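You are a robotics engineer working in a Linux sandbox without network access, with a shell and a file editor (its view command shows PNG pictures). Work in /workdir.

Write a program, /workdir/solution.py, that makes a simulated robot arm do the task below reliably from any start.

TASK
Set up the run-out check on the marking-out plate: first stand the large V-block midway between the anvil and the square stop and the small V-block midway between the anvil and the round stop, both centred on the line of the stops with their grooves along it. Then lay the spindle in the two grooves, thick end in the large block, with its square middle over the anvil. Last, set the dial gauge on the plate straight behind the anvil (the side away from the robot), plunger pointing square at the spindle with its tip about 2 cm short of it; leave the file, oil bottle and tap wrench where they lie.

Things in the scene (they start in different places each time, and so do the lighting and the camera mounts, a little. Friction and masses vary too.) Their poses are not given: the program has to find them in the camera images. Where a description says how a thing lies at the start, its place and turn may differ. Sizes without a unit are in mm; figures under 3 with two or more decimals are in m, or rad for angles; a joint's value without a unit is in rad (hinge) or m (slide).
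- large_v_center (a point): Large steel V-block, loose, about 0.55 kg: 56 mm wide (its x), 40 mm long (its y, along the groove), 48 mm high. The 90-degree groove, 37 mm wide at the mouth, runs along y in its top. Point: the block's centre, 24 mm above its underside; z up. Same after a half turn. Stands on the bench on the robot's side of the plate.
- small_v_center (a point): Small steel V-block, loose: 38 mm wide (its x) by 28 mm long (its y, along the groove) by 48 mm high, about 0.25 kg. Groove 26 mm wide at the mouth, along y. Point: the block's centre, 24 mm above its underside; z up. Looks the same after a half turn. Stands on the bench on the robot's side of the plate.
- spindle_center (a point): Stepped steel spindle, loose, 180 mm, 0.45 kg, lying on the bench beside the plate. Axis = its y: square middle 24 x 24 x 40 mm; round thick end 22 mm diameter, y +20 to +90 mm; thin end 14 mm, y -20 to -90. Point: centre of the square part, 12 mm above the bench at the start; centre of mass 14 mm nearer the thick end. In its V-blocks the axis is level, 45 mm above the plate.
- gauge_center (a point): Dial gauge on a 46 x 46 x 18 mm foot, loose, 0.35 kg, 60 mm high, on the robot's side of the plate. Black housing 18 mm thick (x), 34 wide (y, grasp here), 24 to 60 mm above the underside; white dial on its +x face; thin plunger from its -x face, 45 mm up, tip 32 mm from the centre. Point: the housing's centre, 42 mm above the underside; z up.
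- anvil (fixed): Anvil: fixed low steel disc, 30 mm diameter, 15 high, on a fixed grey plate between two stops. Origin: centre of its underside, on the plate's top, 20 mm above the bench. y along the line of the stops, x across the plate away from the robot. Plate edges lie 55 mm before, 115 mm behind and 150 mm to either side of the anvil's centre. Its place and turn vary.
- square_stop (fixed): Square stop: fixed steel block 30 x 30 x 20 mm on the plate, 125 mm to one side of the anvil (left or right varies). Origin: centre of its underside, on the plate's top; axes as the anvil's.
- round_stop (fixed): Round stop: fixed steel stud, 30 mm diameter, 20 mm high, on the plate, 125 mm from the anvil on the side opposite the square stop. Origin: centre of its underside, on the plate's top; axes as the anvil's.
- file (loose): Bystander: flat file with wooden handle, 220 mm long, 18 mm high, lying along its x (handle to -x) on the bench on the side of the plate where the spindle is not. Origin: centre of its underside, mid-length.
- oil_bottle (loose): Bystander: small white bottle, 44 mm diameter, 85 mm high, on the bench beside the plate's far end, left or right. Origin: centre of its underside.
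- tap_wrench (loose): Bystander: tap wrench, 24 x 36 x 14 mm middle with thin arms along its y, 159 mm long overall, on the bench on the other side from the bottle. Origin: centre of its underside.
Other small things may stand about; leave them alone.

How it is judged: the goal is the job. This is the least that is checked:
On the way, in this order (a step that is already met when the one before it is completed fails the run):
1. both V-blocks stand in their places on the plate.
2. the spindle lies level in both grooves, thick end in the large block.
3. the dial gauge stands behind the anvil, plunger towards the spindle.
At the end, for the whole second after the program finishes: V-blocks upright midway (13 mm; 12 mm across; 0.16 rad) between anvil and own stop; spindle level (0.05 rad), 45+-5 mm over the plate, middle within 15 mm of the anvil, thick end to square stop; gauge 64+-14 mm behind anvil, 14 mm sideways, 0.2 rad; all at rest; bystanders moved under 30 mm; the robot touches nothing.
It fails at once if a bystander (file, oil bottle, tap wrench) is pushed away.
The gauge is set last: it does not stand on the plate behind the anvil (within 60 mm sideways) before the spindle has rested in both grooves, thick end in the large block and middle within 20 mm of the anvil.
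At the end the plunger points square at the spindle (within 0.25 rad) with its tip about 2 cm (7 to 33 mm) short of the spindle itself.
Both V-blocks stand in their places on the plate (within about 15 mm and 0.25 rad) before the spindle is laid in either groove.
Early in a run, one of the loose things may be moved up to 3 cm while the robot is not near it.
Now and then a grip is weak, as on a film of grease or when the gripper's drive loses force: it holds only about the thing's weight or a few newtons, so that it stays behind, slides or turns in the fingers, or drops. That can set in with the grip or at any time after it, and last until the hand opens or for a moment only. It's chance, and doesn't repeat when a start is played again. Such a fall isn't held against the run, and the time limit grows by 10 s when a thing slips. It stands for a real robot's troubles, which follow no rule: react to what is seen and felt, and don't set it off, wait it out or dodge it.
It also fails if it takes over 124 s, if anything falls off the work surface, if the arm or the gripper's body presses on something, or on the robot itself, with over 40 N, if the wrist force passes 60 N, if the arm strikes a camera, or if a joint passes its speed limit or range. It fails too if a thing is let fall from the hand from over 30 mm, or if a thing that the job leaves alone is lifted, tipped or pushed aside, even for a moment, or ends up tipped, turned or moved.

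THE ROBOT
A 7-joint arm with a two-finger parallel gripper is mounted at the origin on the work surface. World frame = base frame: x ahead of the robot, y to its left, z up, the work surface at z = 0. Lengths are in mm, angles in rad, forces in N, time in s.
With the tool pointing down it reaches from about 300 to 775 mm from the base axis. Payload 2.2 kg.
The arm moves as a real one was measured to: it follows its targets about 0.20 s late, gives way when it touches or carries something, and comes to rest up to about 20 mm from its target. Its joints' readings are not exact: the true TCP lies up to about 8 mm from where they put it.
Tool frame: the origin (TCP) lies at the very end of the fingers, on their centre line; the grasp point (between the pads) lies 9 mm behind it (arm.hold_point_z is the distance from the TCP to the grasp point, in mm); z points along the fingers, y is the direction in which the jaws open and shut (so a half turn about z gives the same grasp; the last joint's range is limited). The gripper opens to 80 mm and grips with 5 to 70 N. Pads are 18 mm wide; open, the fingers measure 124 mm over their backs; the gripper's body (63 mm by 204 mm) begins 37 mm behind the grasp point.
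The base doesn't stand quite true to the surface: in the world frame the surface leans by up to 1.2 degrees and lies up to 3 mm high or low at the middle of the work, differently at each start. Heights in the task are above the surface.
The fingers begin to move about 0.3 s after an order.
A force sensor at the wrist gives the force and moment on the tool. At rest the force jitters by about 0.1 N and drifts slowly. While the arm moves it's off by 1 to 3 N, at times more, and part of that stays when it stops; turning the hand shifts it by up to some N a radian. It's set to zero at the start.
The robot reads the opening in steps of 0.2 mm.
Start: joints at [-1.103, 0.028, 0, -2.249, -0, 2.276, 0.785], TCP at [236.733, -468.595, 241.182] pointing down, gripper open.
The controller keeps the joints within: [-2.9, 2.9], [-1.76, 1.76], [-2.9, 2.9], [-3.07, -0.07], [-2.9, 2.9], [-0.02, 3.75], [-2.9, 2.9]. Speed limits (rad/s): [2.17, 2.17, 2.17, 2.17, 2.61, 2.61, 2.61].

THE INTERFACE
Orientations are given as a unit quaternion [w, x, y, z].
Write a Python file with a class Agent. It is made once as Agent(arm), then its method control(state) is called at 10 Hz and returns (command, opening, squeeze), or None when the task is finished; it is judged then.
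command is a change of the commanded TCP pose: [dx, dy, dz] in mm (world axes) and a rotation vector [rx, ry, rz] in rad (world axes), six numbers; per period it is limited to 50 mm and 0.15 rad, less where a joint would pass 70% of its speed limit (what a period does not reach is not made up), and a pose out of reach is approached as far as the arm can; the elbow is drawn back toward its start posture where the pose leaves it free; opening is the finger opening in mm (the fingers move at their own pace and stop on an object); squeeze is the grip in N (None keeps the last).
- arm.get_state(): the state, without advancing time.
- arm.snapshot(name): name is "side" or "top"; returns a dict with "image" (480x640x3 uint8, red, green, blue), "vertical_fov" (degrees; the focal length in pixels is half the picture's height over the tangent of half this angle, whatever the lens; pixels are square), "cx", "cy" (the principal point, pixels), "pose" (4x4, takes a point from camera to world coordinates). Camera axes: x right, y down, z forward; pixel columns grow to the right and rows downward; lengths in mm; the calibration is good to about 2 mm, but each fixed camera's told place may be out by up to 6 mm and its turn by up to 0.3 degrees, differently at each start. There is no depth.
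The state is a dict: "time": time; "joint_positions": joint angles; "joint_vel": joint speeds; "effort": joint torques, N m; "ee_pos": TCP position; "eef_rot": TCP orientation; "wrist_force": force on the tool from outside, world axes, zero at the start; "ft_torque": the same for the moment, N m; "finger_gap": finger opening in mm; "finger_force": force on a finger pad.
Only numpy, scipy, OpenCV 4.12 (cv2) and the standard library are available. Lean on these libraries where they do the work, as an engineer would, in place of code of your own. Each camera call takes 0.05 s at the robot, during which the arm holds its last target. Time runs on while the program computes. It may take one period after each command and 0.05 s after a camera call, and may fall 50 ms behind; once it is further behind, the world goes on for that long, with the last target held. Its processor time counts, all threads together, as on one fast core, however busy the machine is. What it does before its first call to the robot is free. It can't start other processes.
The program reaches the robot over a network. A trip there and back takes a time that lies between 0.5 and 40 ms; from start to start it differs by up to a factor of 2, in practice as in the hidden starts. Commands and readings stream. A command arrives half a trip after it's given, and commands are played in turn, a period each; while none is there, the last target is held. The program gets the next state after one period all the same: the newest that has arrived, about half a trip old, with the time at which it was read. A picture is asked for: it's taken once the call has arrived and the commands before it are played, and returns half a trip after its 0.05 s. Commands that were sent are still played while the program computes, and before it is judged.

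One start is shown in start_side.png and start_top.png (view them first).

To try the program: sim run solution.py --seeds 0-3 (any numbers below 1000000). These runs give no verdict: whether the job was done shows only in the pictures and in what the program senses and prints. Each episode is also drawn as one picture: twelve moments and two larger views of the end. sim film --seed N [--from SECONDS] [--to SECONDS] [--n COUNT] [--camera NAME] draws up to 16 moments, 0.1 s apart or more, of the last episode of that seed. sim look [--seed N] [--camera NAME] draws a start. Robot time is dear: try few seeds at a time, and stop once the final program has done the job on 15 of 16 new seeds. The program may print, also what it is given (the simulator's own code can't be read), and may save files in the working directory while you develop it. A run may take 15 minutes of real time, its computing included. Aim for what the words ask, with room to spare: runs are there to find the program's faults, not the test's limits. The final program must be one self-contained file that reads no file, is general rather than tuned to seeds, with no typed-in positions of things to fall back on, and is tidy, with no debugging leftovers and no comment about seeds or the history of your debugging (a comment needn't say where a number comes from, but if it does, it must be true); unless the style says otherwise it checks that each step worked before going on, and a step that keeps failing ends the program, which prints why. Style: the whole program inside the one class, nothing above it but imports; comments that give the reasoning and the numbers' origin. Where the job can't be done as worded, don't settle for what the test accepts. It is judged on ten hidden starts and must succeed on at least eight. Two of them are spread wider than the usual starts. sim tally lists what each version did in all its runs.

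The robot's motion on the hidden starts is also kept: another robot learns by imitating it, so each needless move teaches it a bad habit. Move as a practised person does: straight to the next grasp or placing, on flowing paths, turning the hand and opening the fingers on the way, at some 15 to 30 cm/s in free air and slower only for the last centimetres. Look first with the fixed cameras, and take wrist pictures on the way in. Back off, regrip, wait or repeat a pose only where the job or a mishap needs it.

View /workdir/start_side.png

View /workdir/start_top.png

```bash
cd /workdir; ls -la; sim --help; sim run --help; sim look --help; sim film --help; nproc; python3 -c "import numpy,scipy,cv2;print(numpy.__version__,scipy.__version__,cv2.__version__)"
```

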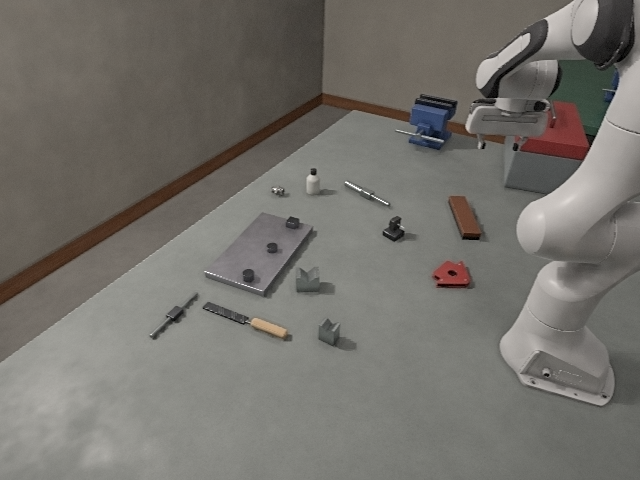

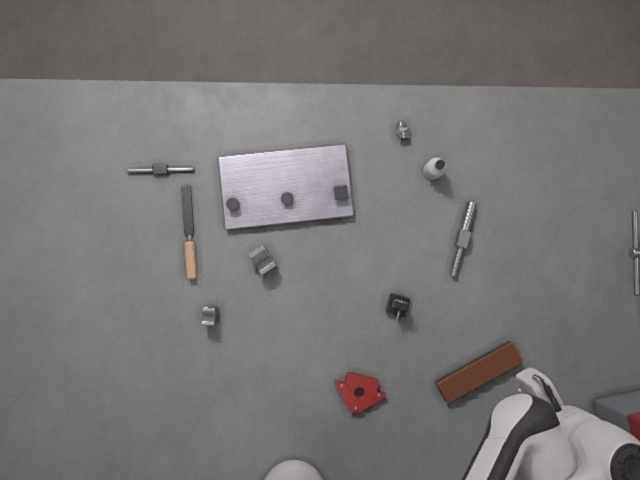

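```text
total 716
drwxr-xr-x  3 agent agent   4096 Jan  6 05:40 .
drwxr-xr-x 23 root  root    4096 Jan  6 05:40 ..
drwxr-xr-x  2 agent agent   4096 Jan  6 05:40 pics
-rw-r--r--  1 agent agent 370579 Jan  1  1970 start_side.png
-rw-r--r--  1 agent agent 344514 Jan  1  1970 start_top.png
usage: sim [-h] {run,look,film,tally} ...

positional arguments:
  {run,look,film,tally}

options:
  -h, --help            show this help message and exit
usage: sim run [-h] [--seeds SEEDS] [--film] program

positional arguments:
  program

options:
  -h, --help     show this help message and exit
  --seeds SEEDS
  --film
usage: sim look [-h] [--seed SEED] [--camera CAMERA]

options:
  -h, --help       show this help message and exit
  --seed SEED
  --camera CAMERA
usage: sim film [-h] [--seed SEED] [--from START] [--to STOP] [--n N]
                [--camera CAMERA]

options:
  -h, --help       show this help message and exit
  --seed SEED
  --from START
  --to STOP
  --n N
  --camera CAMERA
4
2.3.5 1.16.1 4.12.0
```

```bash
cd /workdir; ls pics; sim look --seed 1; sim look --seed 2 --camera top; ls -la pics; sim tally
mkdir -p data; cat > probe.py <<'E'
import numpy as np, pickle, time, os
class Agent:
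    def __init__(s, arm):
        s.arm=arm
    def control(s, st):
        d={n:s.arm.snapshot(n) for n in ("top","side")}
        d['top2']=s.arm.snapshot('top')
        d['st']=st
        k=len(os.listdir('/workdir/data'))
        pickle.dump(d,open('/workdir/data/s%03d.pkl'%k,'wb'))
        print(k,st,[a for a in dir(s.arm) if a[0]!='_'],s.arm.hold_point_z)
        for n in ('top','side'): print({a:b for a,b in d[n].items() if a!='image'})
        return None
E
time sim run probe.py --seeds 0-0; ls data
```

```text
picture: /workdir/pics/look_1.png
picture: /workdir/pics/look_2.png
total 696
drwxr-xr-x 2 agent agent   4096 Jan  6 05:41 .
drwxr-xr-x 3 agent agent   4096 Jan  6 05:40 ..
-rw-r--r-- 1 agent agent 364058 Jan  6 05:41 look_1.png
-rw-r--r-- 1 agent agent 339403 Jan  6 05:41 look_2.png
no runs yet
seed 0: ran (1.46 s)
  peaks (forces smoothed over 0.04 s; joint_speed as a share of its limit): {'wrist_N': 0.06, 'joint_speed': 0.0}
  printed:
    0 {'time': 0.0, 'joint_positions': array([-1.10310193e+00,  2.88832207e-02,  1.03692100e-04, -2.25469615e+00,
           -1.67791996e-11,  2.27588393e+00,  7.85403662e-01]), 'joint_vel': array([-7.06897104e-04, -2.37939983e-04, -7.40690527e-04, -6.33218693e-05,
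            7.59541796e-05,  1.07403214e-03,  1.97067029e-04]), 'effort': array([ -0.16717234, -29.6029113 ,  -0.09422787,  22.00557745,
             0.48175875,   2.58495385,   0.05302988]), 'ee_pos': array([ 235.54631076, -466.24410003,  237.91626325]), 'eef_rot': array([-0.00201733,  0.85173194, -0.52396364, -0.00327647]), 'wrist_force': array([0., 0., 0.]), 'ft_torque': array([-0.00434985, -0.00281365, -0.00654287]), 'finger_force': 0.0, 'finger_gap': 80.388} ['IKError', 'get_state', 'hold_point_z', 'snapshot'] 8.8
    {'vertical_fov': 48.40778369761035, 'cx': 321.52333642706446, 'cy': 240.71329267640579, 'pose': array([[-7.35673357e-03, -9.97557299e-01,  6.94644838e-02,
             4.92096627e+02],
           [-9.99931536e-01,  7.97079056e-03,  8.56682976e-03,
            -6.90479015e+01],
           [-9.09959040e-03, -6.93967040e-02, -9.97547640e-01,
             1.24713557e+03],
           [ 0.00000000e+00,  0.00000000e+00,  0.00000000e+00,
             1.00000000e+00]])}
    {'vertical_fov': 56.00547302188089, 'cx': 312.1197279371542, 'cy': 237.50876407774336, 'pose': array([[-8.65295444e-01, -3.09016456e-01,  3.94680408e-01,
             1.03449774e+02],
           [-5.01161683e-01,  5.17559937e-01, -6.93519055e-01,
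             7.71434900e+02],
           [ 1.00380332e-02, -7.97897576e-01, -6.02709462e-01,
             7.75313809e+02],
           [ 0.00000000e+00,  0.00000000e+00,  0.00000000e+00,
             1.00000000e+00]])}
1 run
s000.pkl

real	0m2.839s
user	0m0.028s
sys	0m0.000s
```

```bash
cd /workdir; sed -i '/print/d' probe.py; sed -i 's/^        return None/        print(k)\n        return None/' probe.py; for i in $(seq 1 19); do sim run probe.py --seeds $i-$i | tail -3 | head -2 | tr '\n' ' '; done; ls data pics
cat > mont.py <<'E'
import pickle,cv2,numpy as np,sys
D=[pickle.load(open('data/s%03d.pkl'%k,'rb')) for k in range(20)]
for n in ('top','side'):
  for j in range(2):
    ims=[d[n]['image'][:,:,::-1] for d in D[j*9:j*9+9]]
    cv2.imwrite(f'pics/m_{n}{j}.png',np.vstack([np.hstack(ims[i*3:i*3+3]) for i in range(3)]))
for d in D: print(d['top']['pose'][:3,3].round(),d['side']['pose'][:3,3].round(),round(d['top']['vertical_fov'],1),round(d['side']['vertical_fov'],1),d['st']['ee_pos'].round(1), (d['top']['image'].astype(float)-d['top2']['image']).std())
E
python3 mont.py
```

View /workdir/pics/m_top0.png

View /workdir/pics/m_side0.png

```text
  printed:     1   printed:     2   printed:     3   printed:     4   printed:     5   printed:     6   printed:     7   printed:     8   printed:     9   printed:     10   printed:     11   printed:     12   printed:     13   printed:     14   printed:     15   printed:     16   printed:     17   printed:     18   printed:     19 data:
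s000.pkl
s001.pkl
s002.pkl
s003.pkl
s004.pkl
s005.pkl
s006.pkl
s007.pkl
s008.pkl
s009.pkl
s010.pkl
s011.pkl
s012.pkl
s013.pkl
s014.pkl
s015.pkl
s016.pkl
s017.pkl
s018.pkl
s019.pkl

pics:
look_1.png
look_2.png
[ 492.  -69. 1247.] [103. 771. 775.] 48.4 56.0 [ 235.5 -466.2  237.9] 1.9233851899898118
[ 495.  -43. 1267.] [116. 795. 784.] 48.4 56.0 [ 235.5 -466.2  237.9] 1.949427705053133
[ 481.  -45. 1270.] [ 96. 787. 809.] 48.4 56.0 [ 235.5 -466.2  237.9] 2.0687490983360406
[ 473.  -52. 1268.] [ 68. 799. 757.] 48.4 56.0 [ 235.6 -466.2  237.9] 1.9360312903874208
[ 490.  -53. 1273.] [128. 770. 798.] 48.4 56.0 [ 235.5 -466.2  237.9] 1.9553053066252077
[ 485.  -54. 1256.] [ 86. 777. 797.] 48.4 56.0 [ 235.5 -466.2  237.9] 2.120234136507808
[ 529.  -63. 1262.] [114. 778. 788.] 48.4 56.0 [ 235.5 -466.2  237.9] 2.15409858834338
[ 459.  -74. 1250.] [ 77. 763. 794.] 48.4 56.0 [ 235.5 -466.2  237.9] 1.9012731613580927
[ 515.  -34. 1262.] [123. 783. 803.] 48.4 56.0 [ 235.5 -466.2  237.9] 2.474670036689283
[ 502.  -36. 1271.] [127. 802. 785.] 48.4 56.0 [ 235.5 -466.2  237.9] 1.940806201369783
[ 528.  -64. 1278.] [131. 793. 816.] 48.4 56.0 [ 235.5 -466.2  237.9] 2.2190933032943554
[ 471.  -44. 1273.] [104. 783. 794.] 48.4 56.0 [ 235.5 -466.2  237.9] 1.876075625982542
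[ 477.  -26. 1259.] [ 76. 806. 782.] 48.4 56.0 [ 235.5 -466.2  237.9] 1.9181922501966318
[ 523.  -54. 1273.] [ 99. 782. 804.] 48.4 56.0 [ 235.5 -466.2  237.9] 2.049834783238697
[ 494.  -36. 1262.] [ 87. 783. 771.] 48.4 56.0 [ 235.5 -466.2  237.9] 2.120460944970479
[ 477.  -60. 1268.] [ 95. 779. 802.] 48.4 56.0 [ 235.5 -466.2  237.9] 1.862759052145453
[ 489.  -57. 1271.] [123. 775. 766.] 48.4 56.0 [ 235.5 -466.2  237.9] 1.91683760765567
[ 507.  -53. 1257.] [ 95. 760. 778.] 48.4 56.0 [ 235.5 -466.2  237.9] 2.002379956520083
[ 474.  -66. 1269.] [ 78. 787. 794.] 48.4 56.0 [ 235.5 -466.2  237.9] 2.0384903574421713
[ 493.  -65. 1264.] [ 92. 772. 791.] 48.4 56.0 [ 235.5 -466.2  237.9] 2.091838065187889
```

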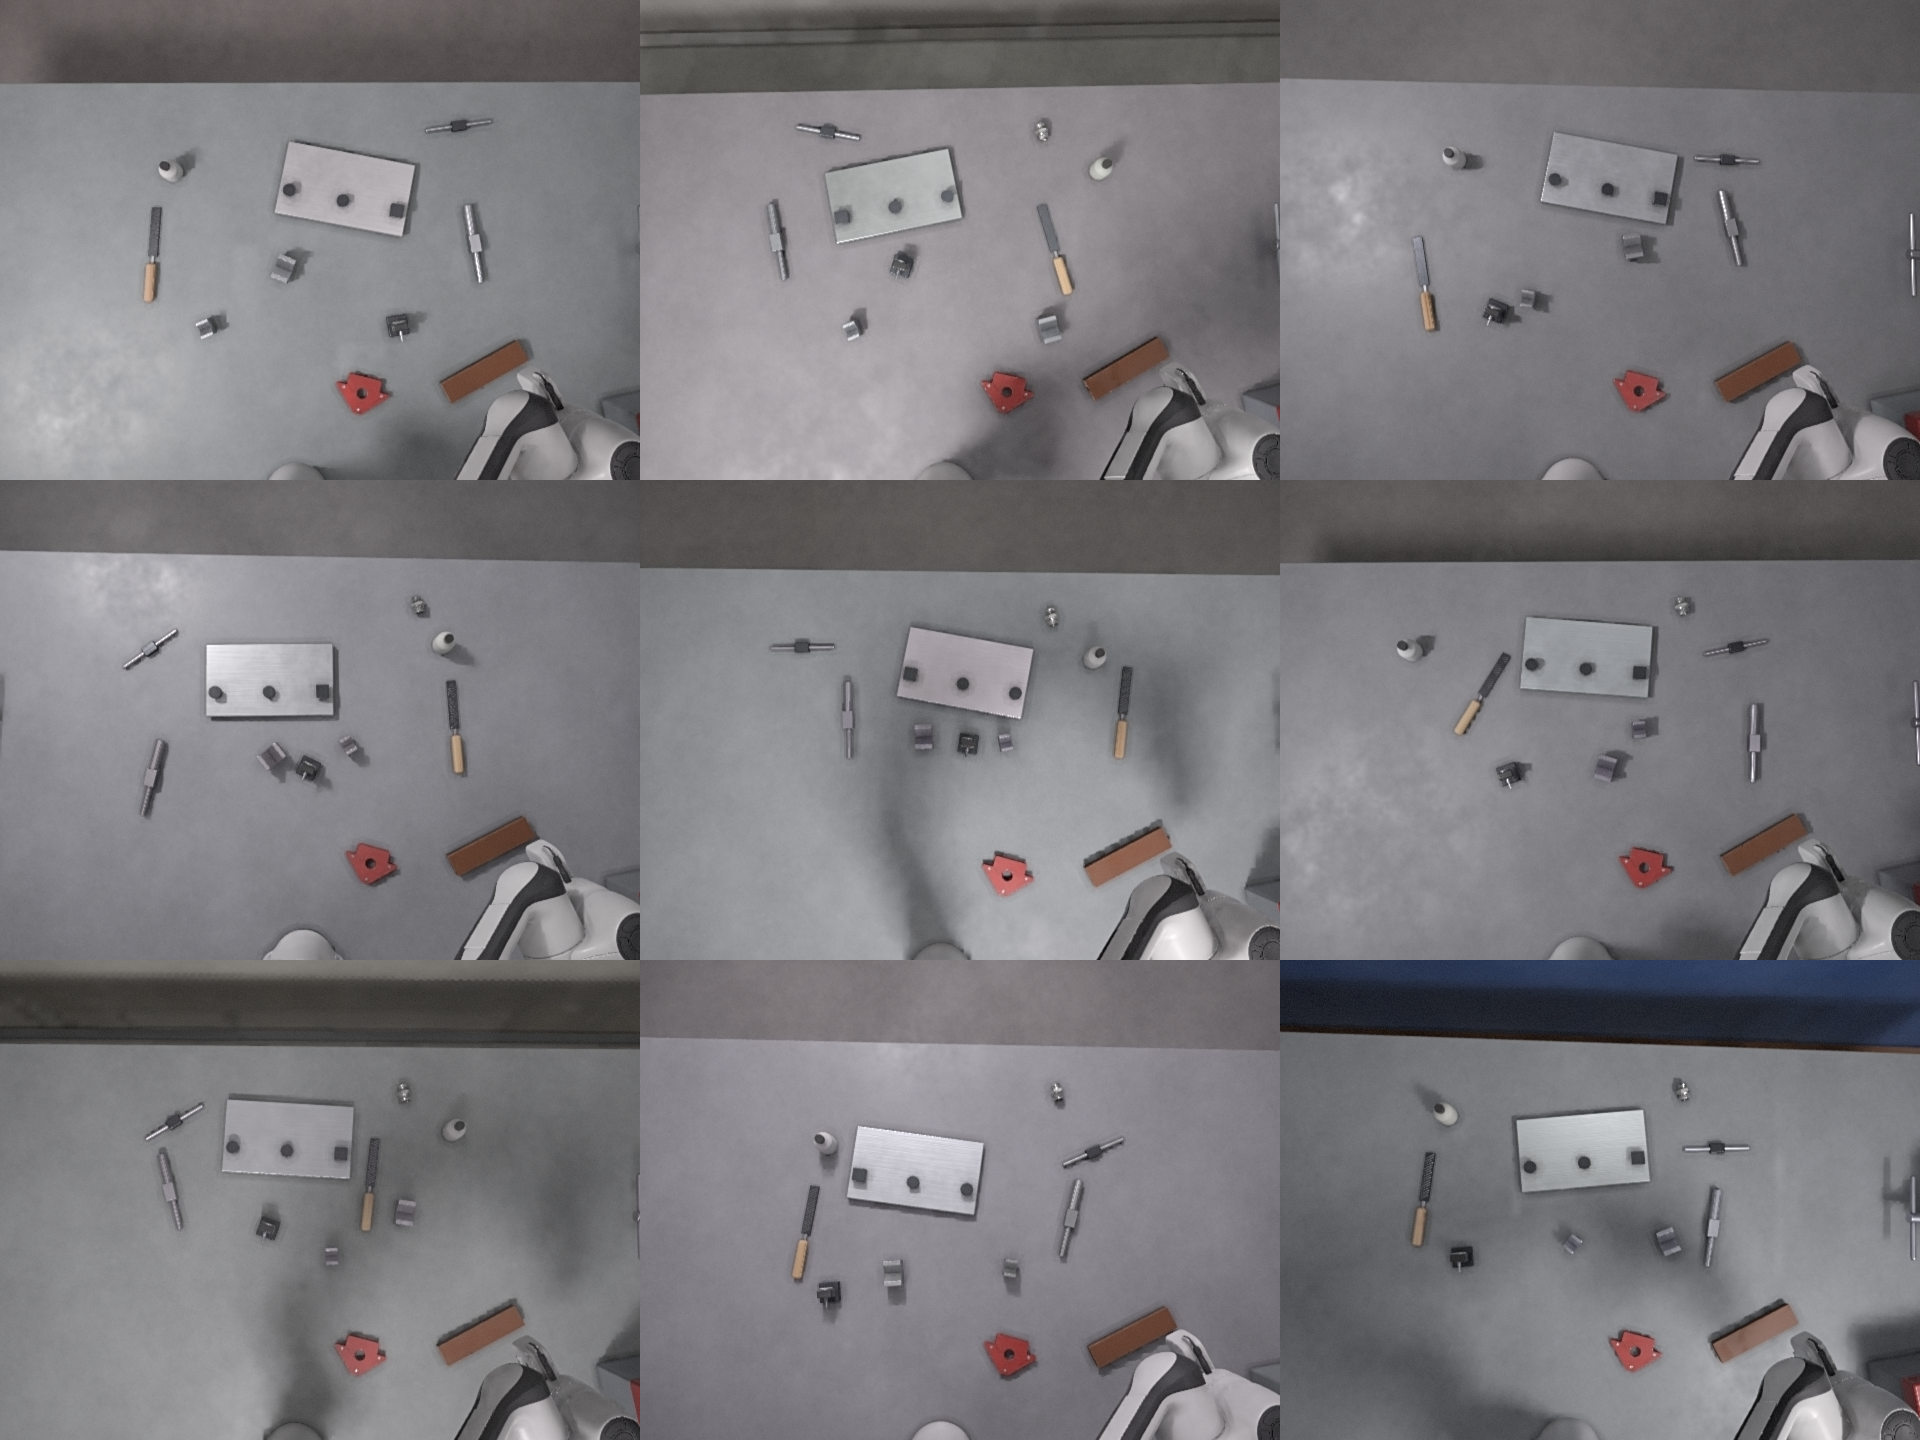

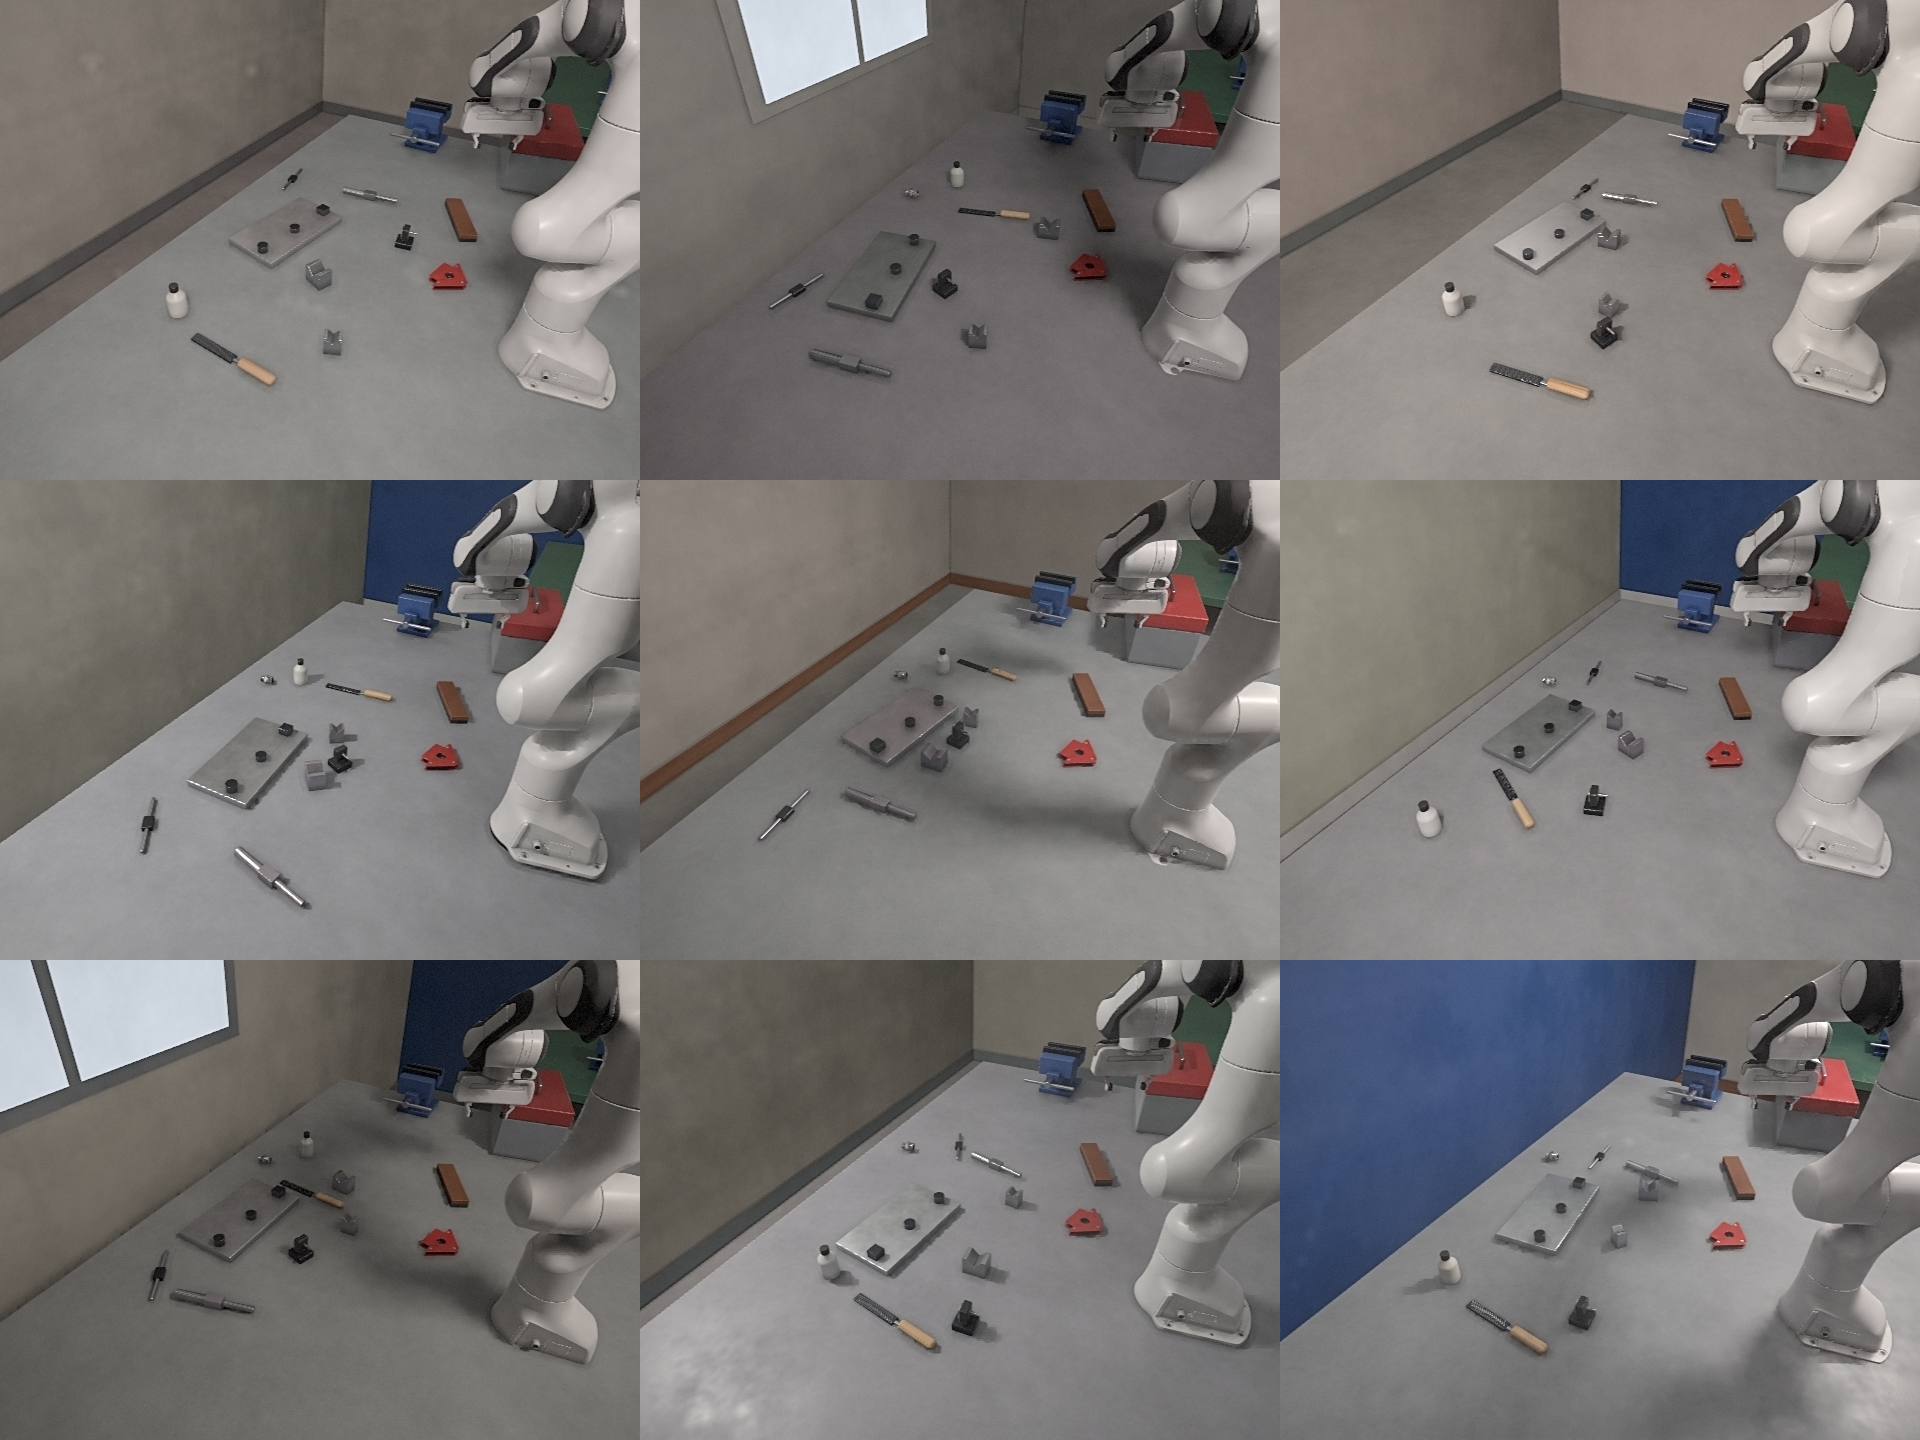

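```bash
cd /workdir; cat > z.py <<'E'
import pickle,cv2,numpy as np,sys
D=[pickle.load(open('data/s%03d.pkl'%k,'rb')) for k in range(20)]
rows=[]
for k in (0,3,8):
    d=D[k]
    a=cv2.resize(d['top']['image'][130:350,130:510,::-1],None,fx=2.6,fy=2.6,interpolation=cv2.INTER_CUBIC)
    b=cv2.resize(d['side']['image'][180:400,120:450,::-1],None,fx=2.6,fy=2.6,interpolation=cv2.INTER_CUBIC)
    rows.append(np.hstack([a,b]))
cv2.imwrite('pics/z.png',np.vstack(rows))
E
python3 z.py
```

View /workdir/pics/z.png

View /workdir/pics/m_top1.png

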